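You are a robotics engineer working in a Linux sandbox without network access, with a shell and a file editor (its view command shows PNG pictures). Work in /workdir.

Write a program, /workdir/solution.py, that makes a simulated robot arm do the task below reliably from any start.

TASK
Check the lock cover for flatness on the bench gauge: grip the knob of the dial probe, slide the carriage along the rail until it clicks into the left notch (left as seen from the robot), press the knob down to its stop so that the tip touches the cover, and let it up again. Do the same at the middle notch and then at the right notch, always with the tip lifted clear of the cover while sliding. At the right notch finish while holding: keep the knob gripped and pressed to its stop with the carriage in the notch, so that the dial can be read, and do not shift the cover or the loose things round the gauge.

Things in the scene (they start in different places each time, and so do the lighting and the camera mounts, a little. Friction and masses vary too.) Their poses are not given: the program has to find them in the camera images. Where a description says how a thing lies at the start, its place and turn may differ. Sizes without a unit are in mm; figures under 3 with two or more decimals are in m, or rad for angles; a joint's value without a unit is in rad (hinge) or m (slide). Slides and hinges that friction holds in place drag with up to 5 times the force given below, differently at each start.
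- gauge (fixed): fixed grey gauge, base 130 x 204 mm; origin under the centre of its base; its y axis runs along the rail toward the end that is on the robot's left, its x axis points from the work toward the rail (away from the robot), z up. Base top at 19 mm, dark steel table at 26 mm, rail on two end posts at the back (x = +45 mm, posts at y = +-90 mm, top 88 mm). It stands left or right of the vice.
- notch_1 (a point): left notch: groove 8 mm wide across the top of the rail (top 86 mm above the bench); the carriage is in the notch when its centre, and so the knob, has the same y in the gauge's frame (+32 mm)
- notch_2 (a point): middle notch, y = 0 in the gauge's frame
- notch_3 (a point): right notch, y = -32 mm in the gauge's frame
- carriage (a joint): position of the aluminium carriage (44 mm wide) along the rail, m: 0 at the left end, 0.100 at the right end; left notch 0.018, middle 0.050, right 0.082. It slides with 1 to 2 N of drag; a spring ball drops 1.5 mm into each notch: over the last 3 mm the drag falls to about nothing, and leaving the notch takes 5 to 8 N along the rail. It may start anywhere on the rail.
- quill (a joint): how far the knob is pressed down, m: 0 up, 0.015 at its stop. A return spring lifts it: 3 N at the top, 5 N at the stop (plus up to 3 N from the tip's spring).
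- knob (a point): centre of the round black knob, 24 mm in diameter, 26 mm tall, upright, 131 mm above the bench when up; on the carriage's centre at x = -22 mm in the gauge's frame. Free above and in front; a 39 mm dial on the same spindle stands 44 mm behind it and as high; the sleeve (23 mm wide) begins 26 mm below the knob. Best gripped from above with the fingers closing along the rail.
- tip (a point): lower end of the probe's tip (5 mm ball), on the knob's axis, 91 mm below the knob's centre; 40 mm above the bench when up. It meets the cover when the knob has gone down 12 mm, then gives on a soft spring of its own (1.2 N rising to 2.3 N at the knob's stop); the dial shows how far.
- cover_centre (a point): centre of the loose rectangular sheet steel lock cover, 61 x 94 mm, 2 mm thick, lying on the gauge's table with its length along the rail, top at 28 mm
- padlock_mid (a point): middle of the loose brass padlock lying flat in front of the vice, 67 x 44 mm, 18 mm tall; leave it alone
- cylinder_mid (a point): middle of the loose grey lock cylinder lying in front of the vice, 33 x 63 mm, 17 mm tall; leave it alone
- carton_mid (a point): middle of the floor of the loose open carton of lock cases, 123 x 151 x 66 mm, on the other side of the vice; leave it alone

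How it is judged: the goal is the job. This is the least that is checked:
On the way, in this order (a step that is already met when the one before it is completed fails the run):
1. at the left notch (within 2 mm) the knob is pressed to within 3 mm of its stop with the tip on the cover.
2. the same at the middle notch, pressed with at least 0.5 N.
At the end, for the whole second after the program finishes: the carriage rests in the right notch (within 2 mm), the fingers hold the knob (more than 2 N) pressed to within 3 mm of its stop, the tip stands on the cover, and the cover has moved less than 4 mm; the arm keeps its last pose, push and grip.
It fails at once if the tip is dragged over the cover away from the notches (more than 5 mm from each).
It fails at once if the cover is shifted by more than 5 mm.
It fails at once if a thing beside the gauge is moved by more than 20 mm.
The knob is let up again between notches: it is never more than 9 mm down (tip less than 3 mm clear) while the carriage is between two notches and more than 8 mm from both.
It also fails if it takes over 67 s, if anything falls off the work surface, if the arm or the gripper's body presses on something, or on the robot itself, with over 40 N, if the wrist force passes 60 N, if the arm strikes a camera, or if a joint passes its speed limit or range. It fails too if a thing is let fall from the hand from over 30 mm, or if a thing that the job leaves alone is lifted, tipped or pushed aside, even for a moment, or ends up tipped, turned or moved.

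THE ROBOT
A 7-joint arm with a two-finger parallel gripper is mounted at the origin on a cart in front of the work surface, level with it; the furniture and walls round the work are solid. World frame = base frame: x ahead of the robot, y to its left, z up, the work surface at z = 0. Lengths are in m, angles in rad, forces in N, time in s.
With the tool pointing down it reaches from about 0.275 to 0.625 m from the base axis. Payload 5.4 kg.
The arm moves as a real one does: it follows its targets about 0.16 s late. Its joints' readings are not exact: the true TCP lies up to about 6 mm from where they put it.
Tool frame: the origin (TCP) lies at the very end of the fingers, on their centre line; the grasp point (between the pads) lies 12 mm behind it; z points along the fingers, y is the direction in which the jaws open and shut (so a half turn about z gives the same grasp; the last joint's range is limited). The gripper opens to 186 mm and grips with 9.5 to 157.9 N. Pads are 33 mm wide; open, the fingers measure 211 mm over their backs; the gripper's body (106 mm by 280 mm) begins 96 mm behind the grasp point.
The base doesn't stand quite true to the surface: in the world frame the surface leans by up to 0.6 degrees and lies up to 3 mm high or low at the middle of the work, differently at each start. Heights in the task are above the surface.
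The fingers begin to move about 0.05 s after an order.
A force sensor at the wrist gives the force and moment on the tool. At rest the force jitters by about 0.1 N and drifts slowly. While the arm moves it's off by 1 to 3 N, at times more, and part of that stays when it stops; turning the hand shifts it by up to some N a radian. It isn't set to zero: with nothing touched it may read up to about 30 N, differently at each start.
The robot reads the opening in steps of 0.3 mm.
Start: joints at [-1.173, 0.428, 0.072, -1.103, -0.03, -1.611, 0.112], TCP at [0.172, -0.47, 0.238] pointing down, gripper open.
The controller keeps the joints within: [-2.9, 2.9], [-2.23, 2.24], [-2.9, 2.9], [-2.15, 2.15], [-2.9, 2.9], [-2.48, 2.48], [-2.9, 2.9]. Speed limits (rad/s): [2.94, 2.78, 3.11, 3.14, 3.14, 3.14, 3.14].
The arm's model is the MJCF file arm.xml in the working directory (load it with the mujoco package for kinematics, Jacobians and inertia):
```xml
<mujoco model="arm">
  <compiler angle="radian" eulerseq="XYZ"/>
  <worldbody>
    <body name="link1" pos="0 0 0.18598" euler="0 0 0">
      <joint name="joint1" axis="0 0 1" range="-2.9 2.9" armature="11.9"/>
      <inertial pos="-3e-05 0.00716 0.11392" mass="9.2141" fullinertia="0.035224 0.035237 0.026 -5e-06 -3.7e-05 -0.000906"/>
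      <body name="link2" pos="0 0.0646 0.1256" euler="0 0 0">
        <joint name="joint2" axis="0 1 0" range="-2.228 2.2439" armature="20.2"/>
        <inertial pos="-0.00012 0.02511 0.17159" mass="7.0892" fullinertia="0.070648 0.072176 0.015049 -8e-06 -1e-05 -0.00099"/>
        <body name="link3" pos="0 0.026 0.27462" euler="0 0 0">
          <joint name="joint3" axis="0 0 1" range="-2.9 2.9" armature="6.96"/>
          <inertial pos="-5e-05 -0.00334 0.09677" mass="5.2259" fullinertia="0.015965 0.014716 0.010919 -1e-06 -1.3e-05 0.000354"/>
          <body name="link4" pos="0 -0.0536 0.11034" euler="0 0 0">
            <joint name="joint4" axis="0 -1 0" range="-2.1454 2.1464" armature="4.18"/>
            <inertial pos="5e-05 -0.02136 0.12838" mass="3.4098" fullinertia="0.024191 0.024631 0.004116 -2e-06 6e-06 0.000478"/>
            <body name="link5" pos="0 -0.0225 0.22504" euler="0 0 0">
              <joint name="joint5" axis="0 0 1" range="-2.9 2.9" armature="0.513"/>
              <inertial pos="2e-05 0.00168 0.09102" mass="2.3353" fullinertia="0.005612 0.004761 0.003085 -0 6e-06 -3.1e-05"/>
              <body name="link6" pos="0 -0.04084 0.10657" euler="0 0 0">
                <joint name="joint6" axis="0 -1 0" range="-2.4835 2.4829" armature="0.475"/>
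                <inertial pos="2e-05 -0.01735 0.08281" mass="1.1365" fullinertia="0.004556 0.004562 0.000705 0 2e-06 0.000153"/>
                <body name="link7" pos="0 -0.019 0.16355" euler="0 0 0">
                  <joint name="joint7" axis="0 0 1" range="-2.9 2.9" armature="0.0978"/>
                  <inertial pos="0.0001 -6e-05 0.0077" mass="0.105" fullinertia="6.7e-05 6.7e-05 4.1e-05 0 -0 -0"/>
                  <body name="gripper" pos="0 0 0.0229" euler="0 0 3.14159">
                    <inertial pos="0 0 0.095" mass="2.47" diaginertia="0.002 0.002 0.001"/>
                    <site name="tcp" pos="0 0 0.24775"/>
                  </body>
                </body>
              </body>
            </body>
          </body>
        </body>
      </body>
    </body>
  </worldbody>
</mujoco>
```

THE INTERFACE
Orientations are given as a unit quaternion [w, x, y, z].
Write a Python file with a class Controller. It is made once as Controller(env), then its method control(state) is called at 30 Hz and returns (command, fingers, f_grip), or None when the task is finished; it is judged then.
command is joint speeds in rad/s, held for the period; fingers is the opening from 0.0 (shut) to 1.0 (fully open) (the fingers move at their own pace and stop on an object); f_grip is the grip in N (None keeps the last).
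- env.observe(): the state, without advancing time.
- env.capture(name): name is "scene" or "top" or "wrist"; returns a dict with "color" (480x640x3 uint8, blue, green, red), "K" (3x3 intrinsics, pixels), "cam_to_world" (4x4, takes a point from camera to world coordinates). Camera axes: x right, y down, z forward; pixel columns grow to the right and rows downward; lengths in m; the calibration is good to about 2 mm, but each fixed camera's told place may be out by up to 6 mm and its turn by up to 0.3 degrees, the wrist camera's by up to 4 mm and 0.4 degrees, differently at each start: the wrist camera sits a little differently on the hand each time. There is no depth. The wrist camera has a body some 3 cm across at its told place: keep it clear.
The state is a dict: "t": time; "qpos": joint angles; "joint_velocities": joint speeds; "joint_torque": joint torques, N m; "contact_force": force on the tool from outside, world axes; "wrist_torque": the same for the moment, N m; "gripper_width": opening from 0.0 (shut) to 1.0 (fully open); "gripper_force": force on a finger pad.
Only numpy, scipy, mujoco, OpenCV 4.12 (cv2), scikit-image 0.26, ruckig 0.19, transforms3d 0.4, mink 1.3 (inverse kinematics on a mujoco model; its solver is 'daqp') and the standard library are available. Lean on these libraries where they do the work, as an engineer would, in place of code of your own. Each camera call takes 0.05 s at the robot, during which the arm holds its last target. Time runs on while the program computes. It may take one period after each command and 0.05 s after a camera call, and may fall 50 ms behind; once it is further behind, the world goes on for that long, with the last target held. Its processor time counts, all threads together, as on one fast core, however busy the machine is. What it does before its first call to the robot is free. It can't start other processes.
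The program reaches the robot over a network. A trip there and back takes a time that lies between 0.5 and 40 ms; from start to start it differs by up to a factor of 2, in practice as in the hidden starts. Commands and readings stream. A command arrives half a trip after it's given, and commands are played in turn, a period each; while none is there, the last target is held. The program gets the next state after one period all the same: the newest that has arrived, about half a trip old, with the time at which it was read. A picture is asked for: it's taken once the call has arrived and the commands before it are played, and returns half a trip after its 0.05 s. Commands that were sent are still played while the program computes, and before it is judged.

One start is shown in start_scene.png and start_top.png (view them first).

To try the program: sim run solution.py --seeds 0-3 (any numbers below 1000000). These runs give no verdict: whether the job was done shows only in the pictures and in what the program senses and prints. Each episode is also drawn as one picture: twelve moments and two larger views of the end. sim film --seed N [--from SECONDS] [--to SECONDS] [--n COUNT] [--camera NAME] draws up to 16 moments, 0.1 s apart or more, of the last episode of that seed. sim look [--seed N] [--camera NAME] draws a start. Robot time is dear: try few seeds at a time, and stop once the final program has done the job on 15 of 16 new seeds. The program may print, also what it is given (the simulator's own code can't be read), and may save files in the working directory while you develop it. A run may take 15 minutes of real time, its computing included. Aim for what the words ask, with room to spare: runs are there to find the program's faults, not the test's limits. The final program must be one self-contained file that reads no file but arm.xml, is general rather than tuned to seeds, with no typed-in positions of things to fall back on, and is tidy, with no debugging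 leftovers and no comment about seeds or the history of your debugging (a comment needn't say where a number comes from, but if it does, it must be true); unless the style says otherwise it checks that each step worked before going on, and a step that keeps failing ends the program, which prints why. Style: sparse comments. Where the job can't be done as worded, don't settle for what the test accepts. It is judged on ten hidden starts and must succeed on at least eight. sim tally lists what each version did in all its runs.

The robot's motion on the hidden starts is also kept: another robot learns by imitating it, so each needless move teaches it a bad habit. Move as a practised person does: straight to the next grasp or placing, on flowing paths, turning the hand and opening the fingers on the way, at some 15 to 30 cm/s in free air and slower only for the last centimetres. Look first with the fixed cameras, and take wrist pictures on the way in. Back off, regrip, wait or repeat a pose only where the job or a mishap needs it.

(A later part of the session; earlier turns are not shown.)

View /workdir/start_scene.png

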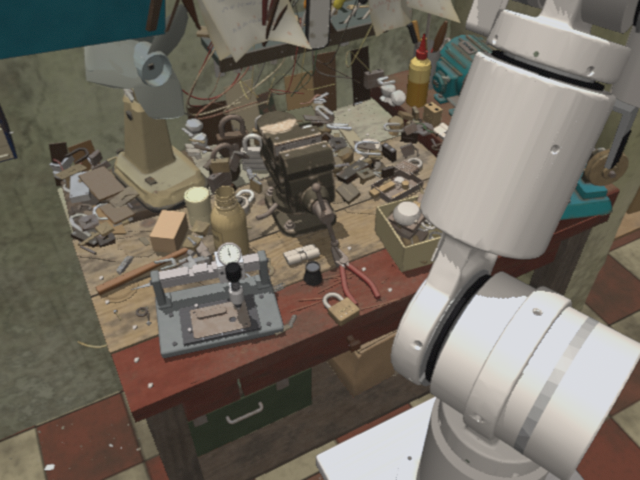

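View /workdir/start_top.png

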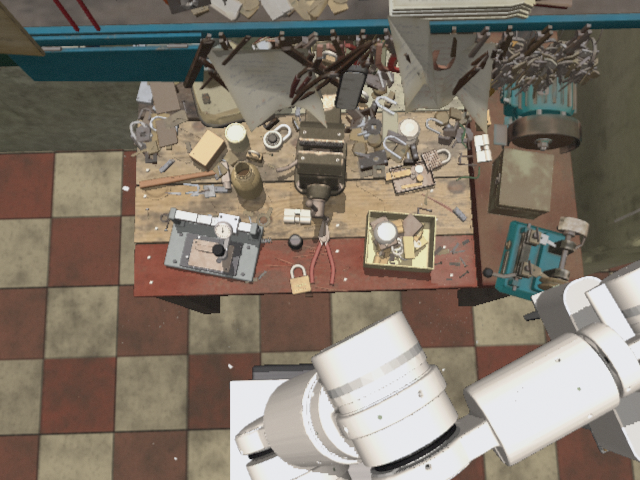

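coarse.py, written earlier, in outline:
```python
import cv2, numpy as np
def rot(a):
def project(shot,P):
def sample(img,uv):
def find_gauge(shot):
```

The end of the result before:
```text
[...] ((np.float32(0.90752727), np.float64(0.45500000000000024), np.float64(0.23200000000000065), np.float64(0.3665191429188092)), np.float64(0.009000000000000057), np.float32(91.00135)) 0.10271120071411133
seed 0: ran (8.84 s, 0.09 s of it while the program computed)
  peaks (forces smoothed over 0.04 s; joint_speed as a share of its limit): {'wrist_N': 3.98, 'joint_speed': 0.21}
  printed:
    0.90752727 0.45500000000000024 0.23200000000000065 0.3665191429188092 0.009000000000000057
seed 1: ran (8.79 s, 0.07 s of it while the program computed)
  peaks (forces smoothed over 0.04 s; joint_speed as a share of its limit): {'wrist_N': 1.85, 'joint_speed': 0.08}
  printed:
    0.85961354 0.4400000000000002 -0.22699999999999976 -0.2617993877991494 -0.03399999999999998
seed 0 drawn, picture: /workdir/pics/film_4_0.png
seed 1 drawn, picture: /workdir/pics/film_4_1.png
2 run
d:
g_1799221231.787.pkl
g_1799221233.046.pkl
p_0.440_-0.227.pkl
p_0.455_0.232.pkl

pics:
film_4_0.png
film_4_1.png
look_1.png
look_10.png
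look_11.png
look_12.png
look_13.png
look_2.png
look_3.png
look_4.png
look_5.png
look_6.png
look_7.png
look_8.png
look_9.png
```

```bash
cd /workdir; cat > v2.py <<'E'
import cv2,numpy as np,pickle,glob
rows=[]
for f in sorted(glob.glob('d/p_*')):
    log,shots,g=pickle.load(open(f,'rb'))
    w=[s['color'] for s in shots if s['name']=='wrist']
    rows.append(np.hstack(w[-3:]))
    rows.append(np.hstack(w[1:3]+[shots[-1]['color']]))
cv2.imwrite('a.png',np.vstack(rows))
E
python v2.py
```

View /workdir/a.png

View /workdir/pics/film_4_0.png

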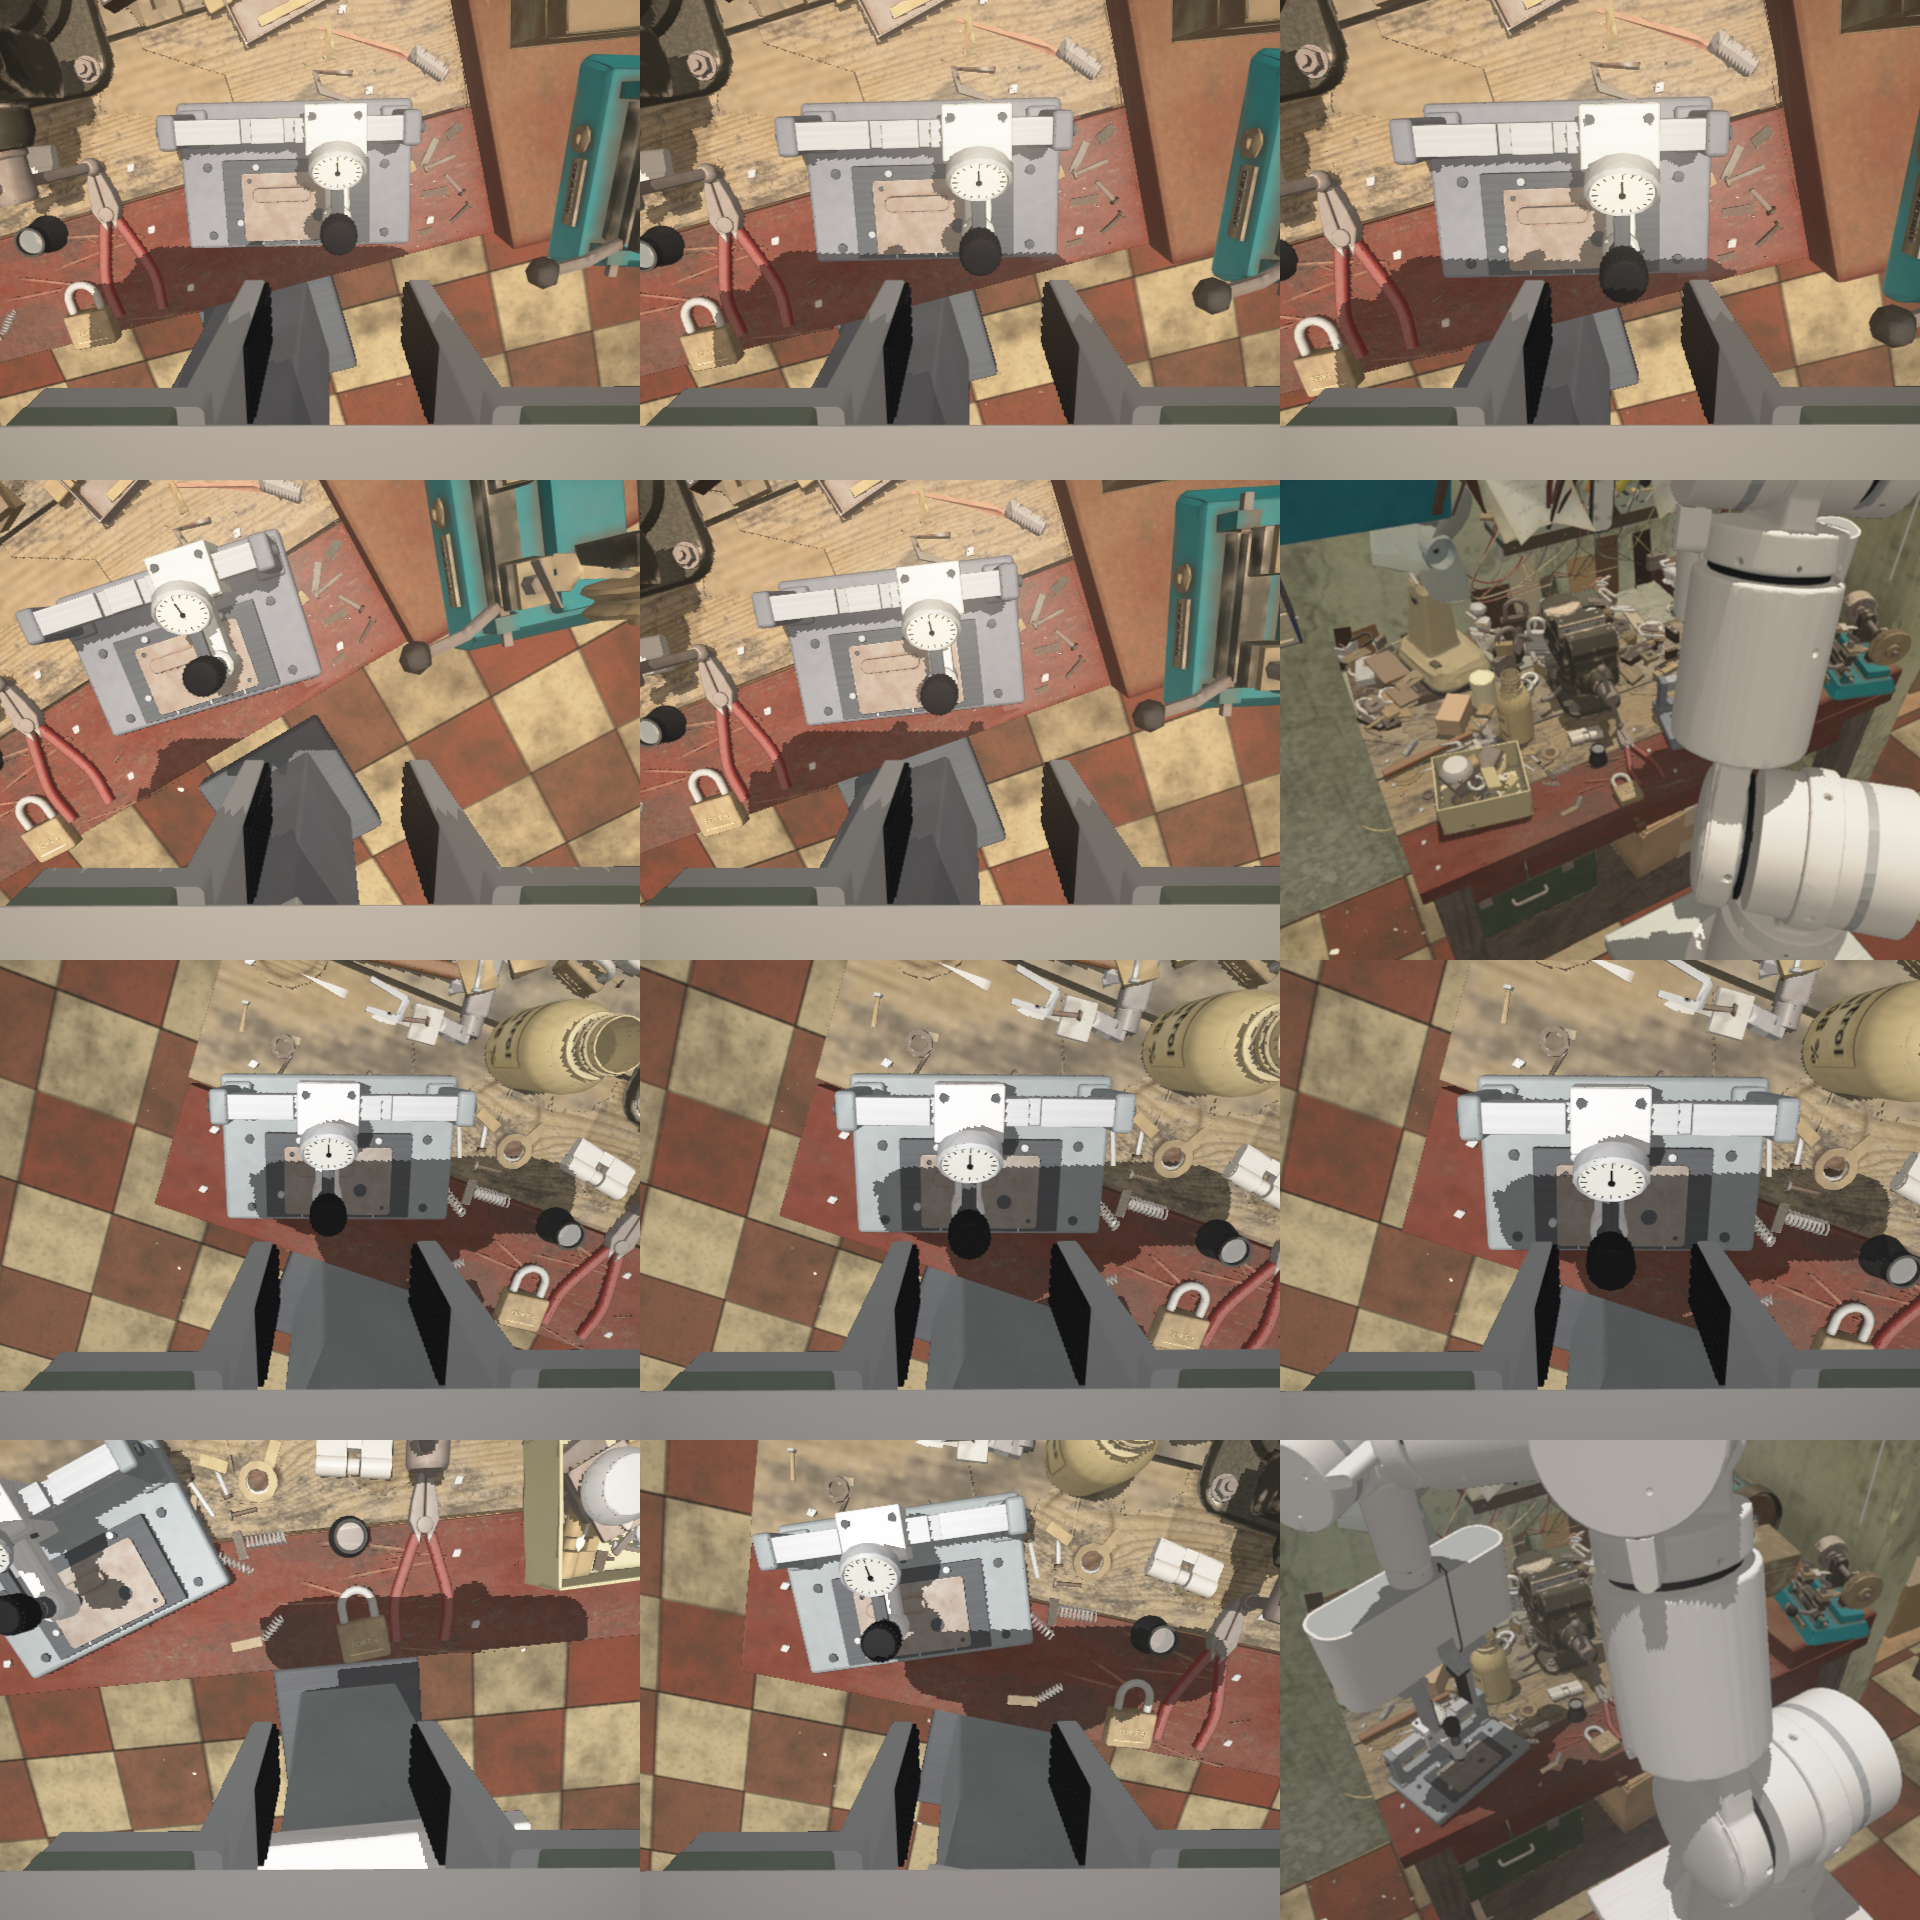

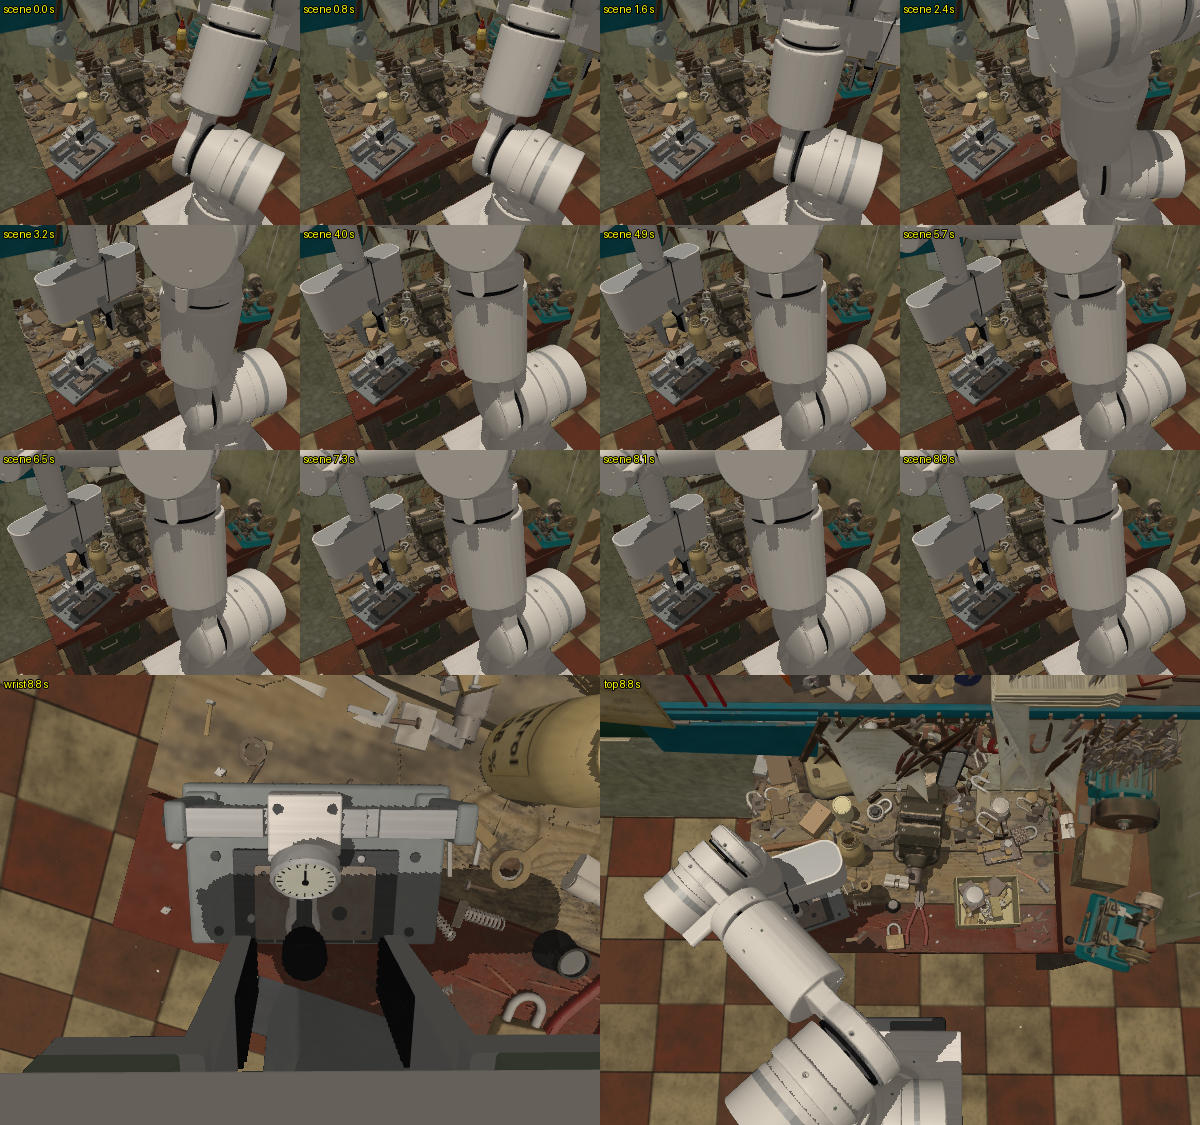

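```bash
cd /workdir; cat > v3.py <<'E'
import cv2,numpy as np,pickle,glob
rows=[]
for f in sorted(glob.glob('d/p_*')):
    log,shots,g=pickle.load(open(f,'rb'))
    w=[s['color'] for s in shots if s['name']=='wrist']
    rows.append(cv2.resize(w[-1][85:345,90:540],None,fx=4,fy=4,interpolation=cv2.INTER_CUBIC))
cv2.imwrite('a.png',np.vstack(rows))
E
python v3.py
```

View /workdir/a.png

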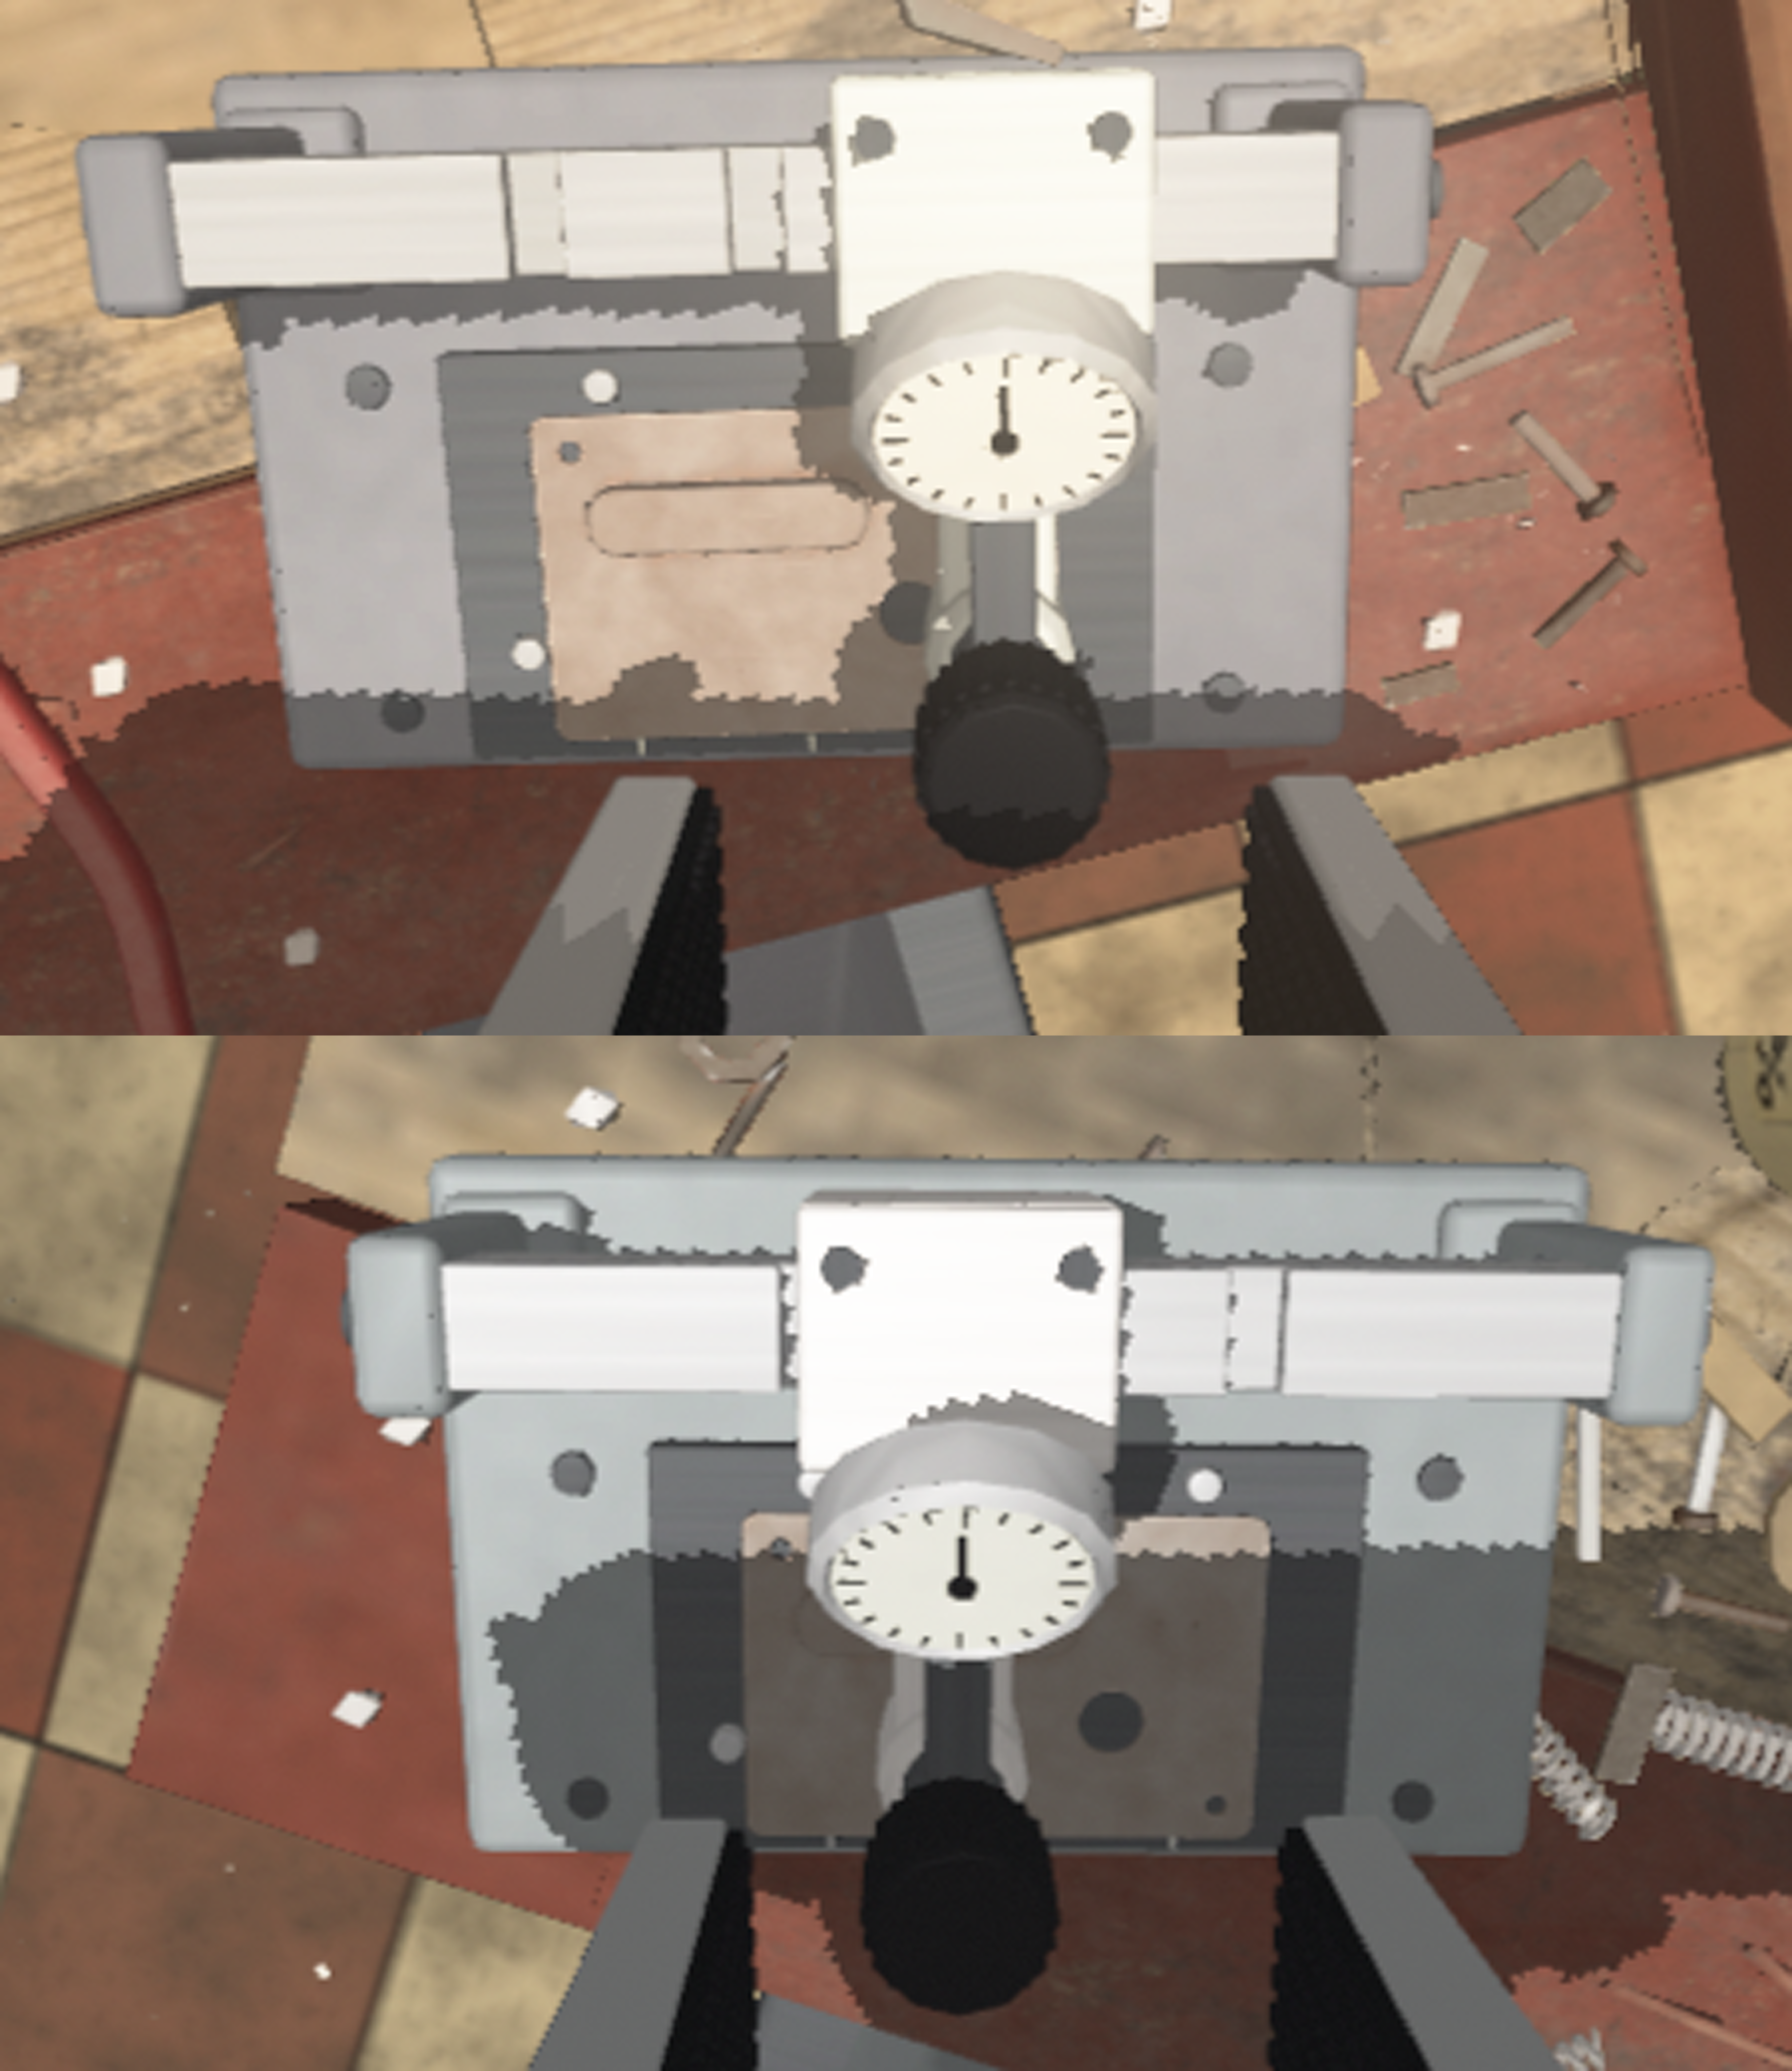

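```bash
cd /workdir; cat > v4.py <<'E'
from coarse import *
import pickle,glob
rows=[]
for f in sorted(glob.glob('d/p_*')):
    log,shots,(x,y,a,c)=pickle.load(open(f,'rb'))
    w=[s for s in shots if s['name']=='wrist']
    r=[]
    for z in (.019,.086):
        X,Y=np.meshgrid(np.arange(.09,-.09,-.00025),np.arange(.12,-.12,-.00025),indexing='ij')
        im=sample(w[-1]['color'],project(w[-1],np.stack([X,Y,0*X+z],-1)@rot(a).T+[x,y,0]))
        im[::40,::4]=(255,0,0);im[::4,::40]=(255,0,0); im[360,:]=(0,255,0); im[:,480]=(0,255,0)
        r.append(im)
    rows.append(np.hstack(r))
    for s in w:
        m=__import__('mujoco');M=m.MjModel.from_xml_path('arm.xml');D=m.MjData(M);D.qpos[:]=s['st']['qpos'];m.mj_kinematics(M,D)
        print(s['st']['t'],(D.site_xmat[0].reshape(3,3).T@(s['cam_to_world'][:3,3]-D.site_xpos[0])).round(4), D.site_xpos[0].round(4), log[s['i']-1]['p'].round(4))
    print([round(l['t'],3) for l in log[64:92]])
    for l in log[::8]: print(round(l['t'],2),l['contact_force'].round(2),round(l['gripper_width']*186,1),((l['q']-l['qpos'])*1000).round(1))
cv2.imwrite('a.png',np.vstack(rows))
E
python v4.py
```

View /workdir/a.png

```text
0.225 [ 0.0904 -0.008  -0.2085] [ 0.1718 -0.4693  0.238 ] [ 0.4099 -0.2541  0.16   -0.2618]
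2.7167 [ 0.0881  0.001  -0.2084] [ 0.3499 -0.3104  0.2399] [ 0.36   -0.2993  0.2396 -0.4629]
3.3 [ 0.0884 -0.0032 -0.2087] [ 0.392  -0.2707  0.2405] [ 0.3978 -0.2651  0.2399 -0.3105]
4.55 [ 0.0904 -0.008  -0.2085] [ 0.4103 -0.2543  0.2405] [ 0.4099 -0.2541  0.24   -0.2618]
6.0167 [ 0.0904 -0.008  -0.2085] [ 0.4102 -0.2544  0.2005] [ 0.4099 -0.2541  0.2    -0.2618]
7.4 [ 0.0904 -0.008  -0.2085] [ 0.4104 -0.2541  0.1605] [ 0.4099 -0.2541  0.16   -0.2618]
[2.433, 2.467, 2.5, 2.533, 2.567, 2.6, 2.633, 2.75, 2.783, 2.817, 2.85, 2.883, 2.917, 2.95, 2.983, 3.017, 3.05, 3.083, 3.117, 3.15, 3.183, 3.217, 3.333, 3.367, 3.4, 3.433, 3.467, 3.5]
0.0 [ 1.55 -9.55 -4.37] 185.9 [ 0.5 -1.4 -0.7 -2.2  0.2  2.1 -0.1]
0.57 [ 1.6  -9.5  -4.38] 143.9 [ 3.4 -3.5 -0.1 -5.3  0.1  3.  -1.8]
0.83 [ 1.12 -9.61 -4.19] 67.0 [ 14.3  -9.4   3.5 -13.7  -0.7   4.5  -7.6]
1.1 [ 0.73 -9.76 -4.39] 60.1 [ 25.9 -16.8  10.4 -25.2  -2.5   7.4 -14.3]
1.37 [ 1.8  -9.29 -3.86] 59.9 [ 38.7 -23.1  14.4 -33.7  -4.6   9.1 -20.1]
1.63 [ 1.69 -8.46 -4.74] 59.9 [ 49.  -24.7  22.1 -35.2  -5.1   8.5 -23.4]
1.9 [ 2.82 -8.22 -3.79] 59.9 [ 54.3 -20.8  30.3 -29.2  -6.5   5.8 -24.1]
2.17 [ 3.48 -7.32 -4.84] 59.9 [ 54.  -12.7  36.5 -18.   -8.2   2.1 -23.1]
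2.43 [ 2.96 -7.65 -4.43] 59.9 [ 48.6  -3.4  38.7  -5.5  -9.9  -1.6 -21. ]
2.78 [ 5.19 -4.53 -3.58] 59.9 [ 26.    4.2  23.7   4.5  -8.   -6.7 -12.4]
3.05 [ 3.48 -6.41 -4.48] 59.9 [ 29.   11.5  28.7  11.3  -9.6  -6.1 -13.3]
3.4 [ 4.33 -4.97 -4.25] 59.9 [11.7  5.2 12.7  5.8 -5.4 -3.3 -6.3]
3.67 [ 3.64 -4.82 -4.68] 59.9 [ 7.5  3.8  8.6  3.5 -3.3 -2.1 -3.7]
3.93 [ 3.52 -4.81 -4.46] 59.9 [ 1.   1.1  2.1  0.1 -0.7 -0.4 -0.6]
4.2 [ 3.6  -5.05 -4.44] 59.9 [-0.1  0.7  0.7 -0.6  0.   0.   0.1]
4.47 [ 3.58 -4.87 -4.47] 59.9 [-0.5  0.6  0.5 -0.9  0.   0.1  0.2]
4.9 [ 3.42 -5.06 -3.12] 59.9 [  2.    2.   -6.6 -31.8   1.5  33.   -0.3]
5.17 [ 3.85 -4.82 -3.99] 59.9 [  5.    5.6 -15.2 -50.1   3.   54.9  -0.5]
5.43 [ 3.83 -5.15 -5.34] 59.9 [  0.8   1.8  -2.7 -13.    2.9  15.    0.2]
5.7 [ 3.73 -4.89 -4.38] 59.9 [-0.4  0.6  0.1 -1.8  2.   1.   0.4]
6.05 [ 3.66 -4.88 -4.22] 59.9 [-0.8  0.5  0.6 -1.3  0.4  0.6  0.6]
6.32 [ 3.39 -5.05 -3.58] 59.9 [  2.4   6.3  -5.9 -30.   -0.2  34.2   1.3]
6.58 [ 3.43 -5.06 -3.87] 59.9 [  5.3  10.4  -7.7 -39.9  -2.2  49.1   2.2]
6.85 [ 3.72 -4.7  -5.23] 59.9 [ 0.6  2.1 -0.9 -8.1 -2.9 10.4  0.7]
7.12 [ 3.62 -4.91 -4.11] 59.9 [-0.4  0.7  0.4 -1.4 -3.   0.6  0.2]
0.2417 [ 0.0904 -0.008  -0.2085] [ 0.1718 -0.4692  0.238 ] [0.4312 0.2325 0.16   0.3665]
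2.75 [ 0.0853  0.0119 -0.2085] [0.363  0.0489 0.2408] [0.3768 0.0852 0.2396 0.0336]
3.3333 [ 0.085   0.0022 -0.2086] [0.4105 0.1773 0.2406] [0.418  0.1968 0.2399 0.2858]
4.5833 [ 0.0903 -0.0081 -0.2085] [0.432  0.2321 0.2406] [0.4312 0.2325 0.24   0.3665]
6.0583 [ 0.0904 -0.008  -0.2086] [0.4313 0.2321 0.2002] [0.4312 0.2325 0.2    0.3665]
7.4417 [ 0.0904 -0.008  -0.2086] [0.4314 0.2324 0.1604] [0.4312 0.2325 0.16   0.3665]
[2.467, 2.5, 2.533, 2.567, 2.6, 2.633, 2.667, 2.783, 2.817, 2.85, 2.883, 2.917, 2.95, 2.983, 3.017, 3.05, 3.083, 3.117, 3.15, 3.183, 3.217, 3.25, 3.367, 3.4, 3.433, 3.467, 3.5, 3.533]
0.0 [  5.19  10.13 -16.97] 185.9 [ 0.5 -1.4 -0.7 -2.2  0.2  2.1 -0.1]
0.6 [  5.32   9.57 -16.95] 143.9 [  6.7 -10.2  -2.1 -15.    1.3   6.5  -3.4]
0.87 [  5.08   9.32 -17.21] 67.0 [ 28.8 -37.3  -6.5 -54.    6.   17.4 -13. ]
1.13 [  4.62   9.77 -17.05] 60.1 [  58.7  -72.    -2.  -100.5    7.    28.   -19.5]
1.4 [  3.85  10.39 -17.41] 59.9 [  93.8 -102.    17.6 -129.6    5.8   27.   -11.2]
1.67 [  2.92   9.   -16.88] 59.9 [ 121.6 -111.9   61.2 -127.     9.9   14.3   16.6]
1.93 [  1.82   9.5  -16.62] 59.9 [131.9 -88.1 109.7 -89.9  22.8   2.3  50.9]
2.2 [ -1.55   8.61 -16.87] 59.9 [123.2 -30.1 145.6 -28.7  25.6   1.4  69.9]
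2.47 [ -0.87   8.57 -16.23] 59.9 [101.3  37.5 154.8  34.1  -1.5   1.9  72.4]
2.82 [ -1.5   11.   -17.09] 59.9 [ 52.8  66.3  93.8  57.6 -42.7  -9.   45.8]
3.08 [ -3.07   6.47 -16.35] 59.9 [ 67.2 101.6  98.4  87.5 -75.8 -29.3  45.9]
3.43 [ -4.31   6.08 -17.22] 59.9 [ 39.2  58.   36.1  54.6 -50.2 -26.   16.9]
3.7 [ -4.05   4.32 -16.83] 59.9 [ 34.1  37.2   9.6  36.3 -29.6 -16.8   4.9]
3.97 [ -4.19   3.66 -17.23] 59.9 [ 15.8   7.8 -12.    9.9  -4.6  -3.5  -2.3]
4.23 [ -4.16   3.29 -16.93] 59.9 [ 10.8   2.8 -15.9   3.4   1.1  -0.2  -4.7]
4.5 [ -4.22   3.6  -17.12] 59.9 [  9.1   1.9 -11.9   2.4   2.6   0.1  -3.3]
4.94 [ -4.5    3.59 -16.71] 59.9 [  8.5   2.8 -15.8 -28.2   4.   32.8  -1.6]
5.21 [ -4.28   3.16 -16.86] 59.9 [  9.6   6.6 -18.8 -48.4  -0.2  54.3   0.8]
5.47 [ -4.45   3.52 -17.58] 59.9 [  6.7   2.6  -9.8 -11.1  -0.6  14.8  -0.1]
5.74 [ -4.11   3.58 -16.82] 59.9 [ 5.   1.3 -6.6 -0.   0.4  1.  -2. ]
6.09 [ -4.19   3.58 -17.01] 59.9 [ 2.8  1.1 -3.6  1.2  1.3  0.6 -1. ]
6.36 [ -3.96   3.77 -15.92] 59.9 [  6.6   6.9 -11.1 -30.4  -2.1  33.6   2. ]
6.62 [ -4.61   3.54 -16.68] 59.9 [  8.5  11.5 -13.1 -39.9 -10.6  48.1   6.6]
6.89 [ -4.25   3.38 -17.12] 59.9 [ 4.4  2.6 -5.9 -7.1 -3.4 10.2  0.8]
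7.16 [ -4.32   3.78 -16.7 ] 59.9 [ 3.1  1.3 -4.1 -0.3 -0.   0.6 -1.1]
```

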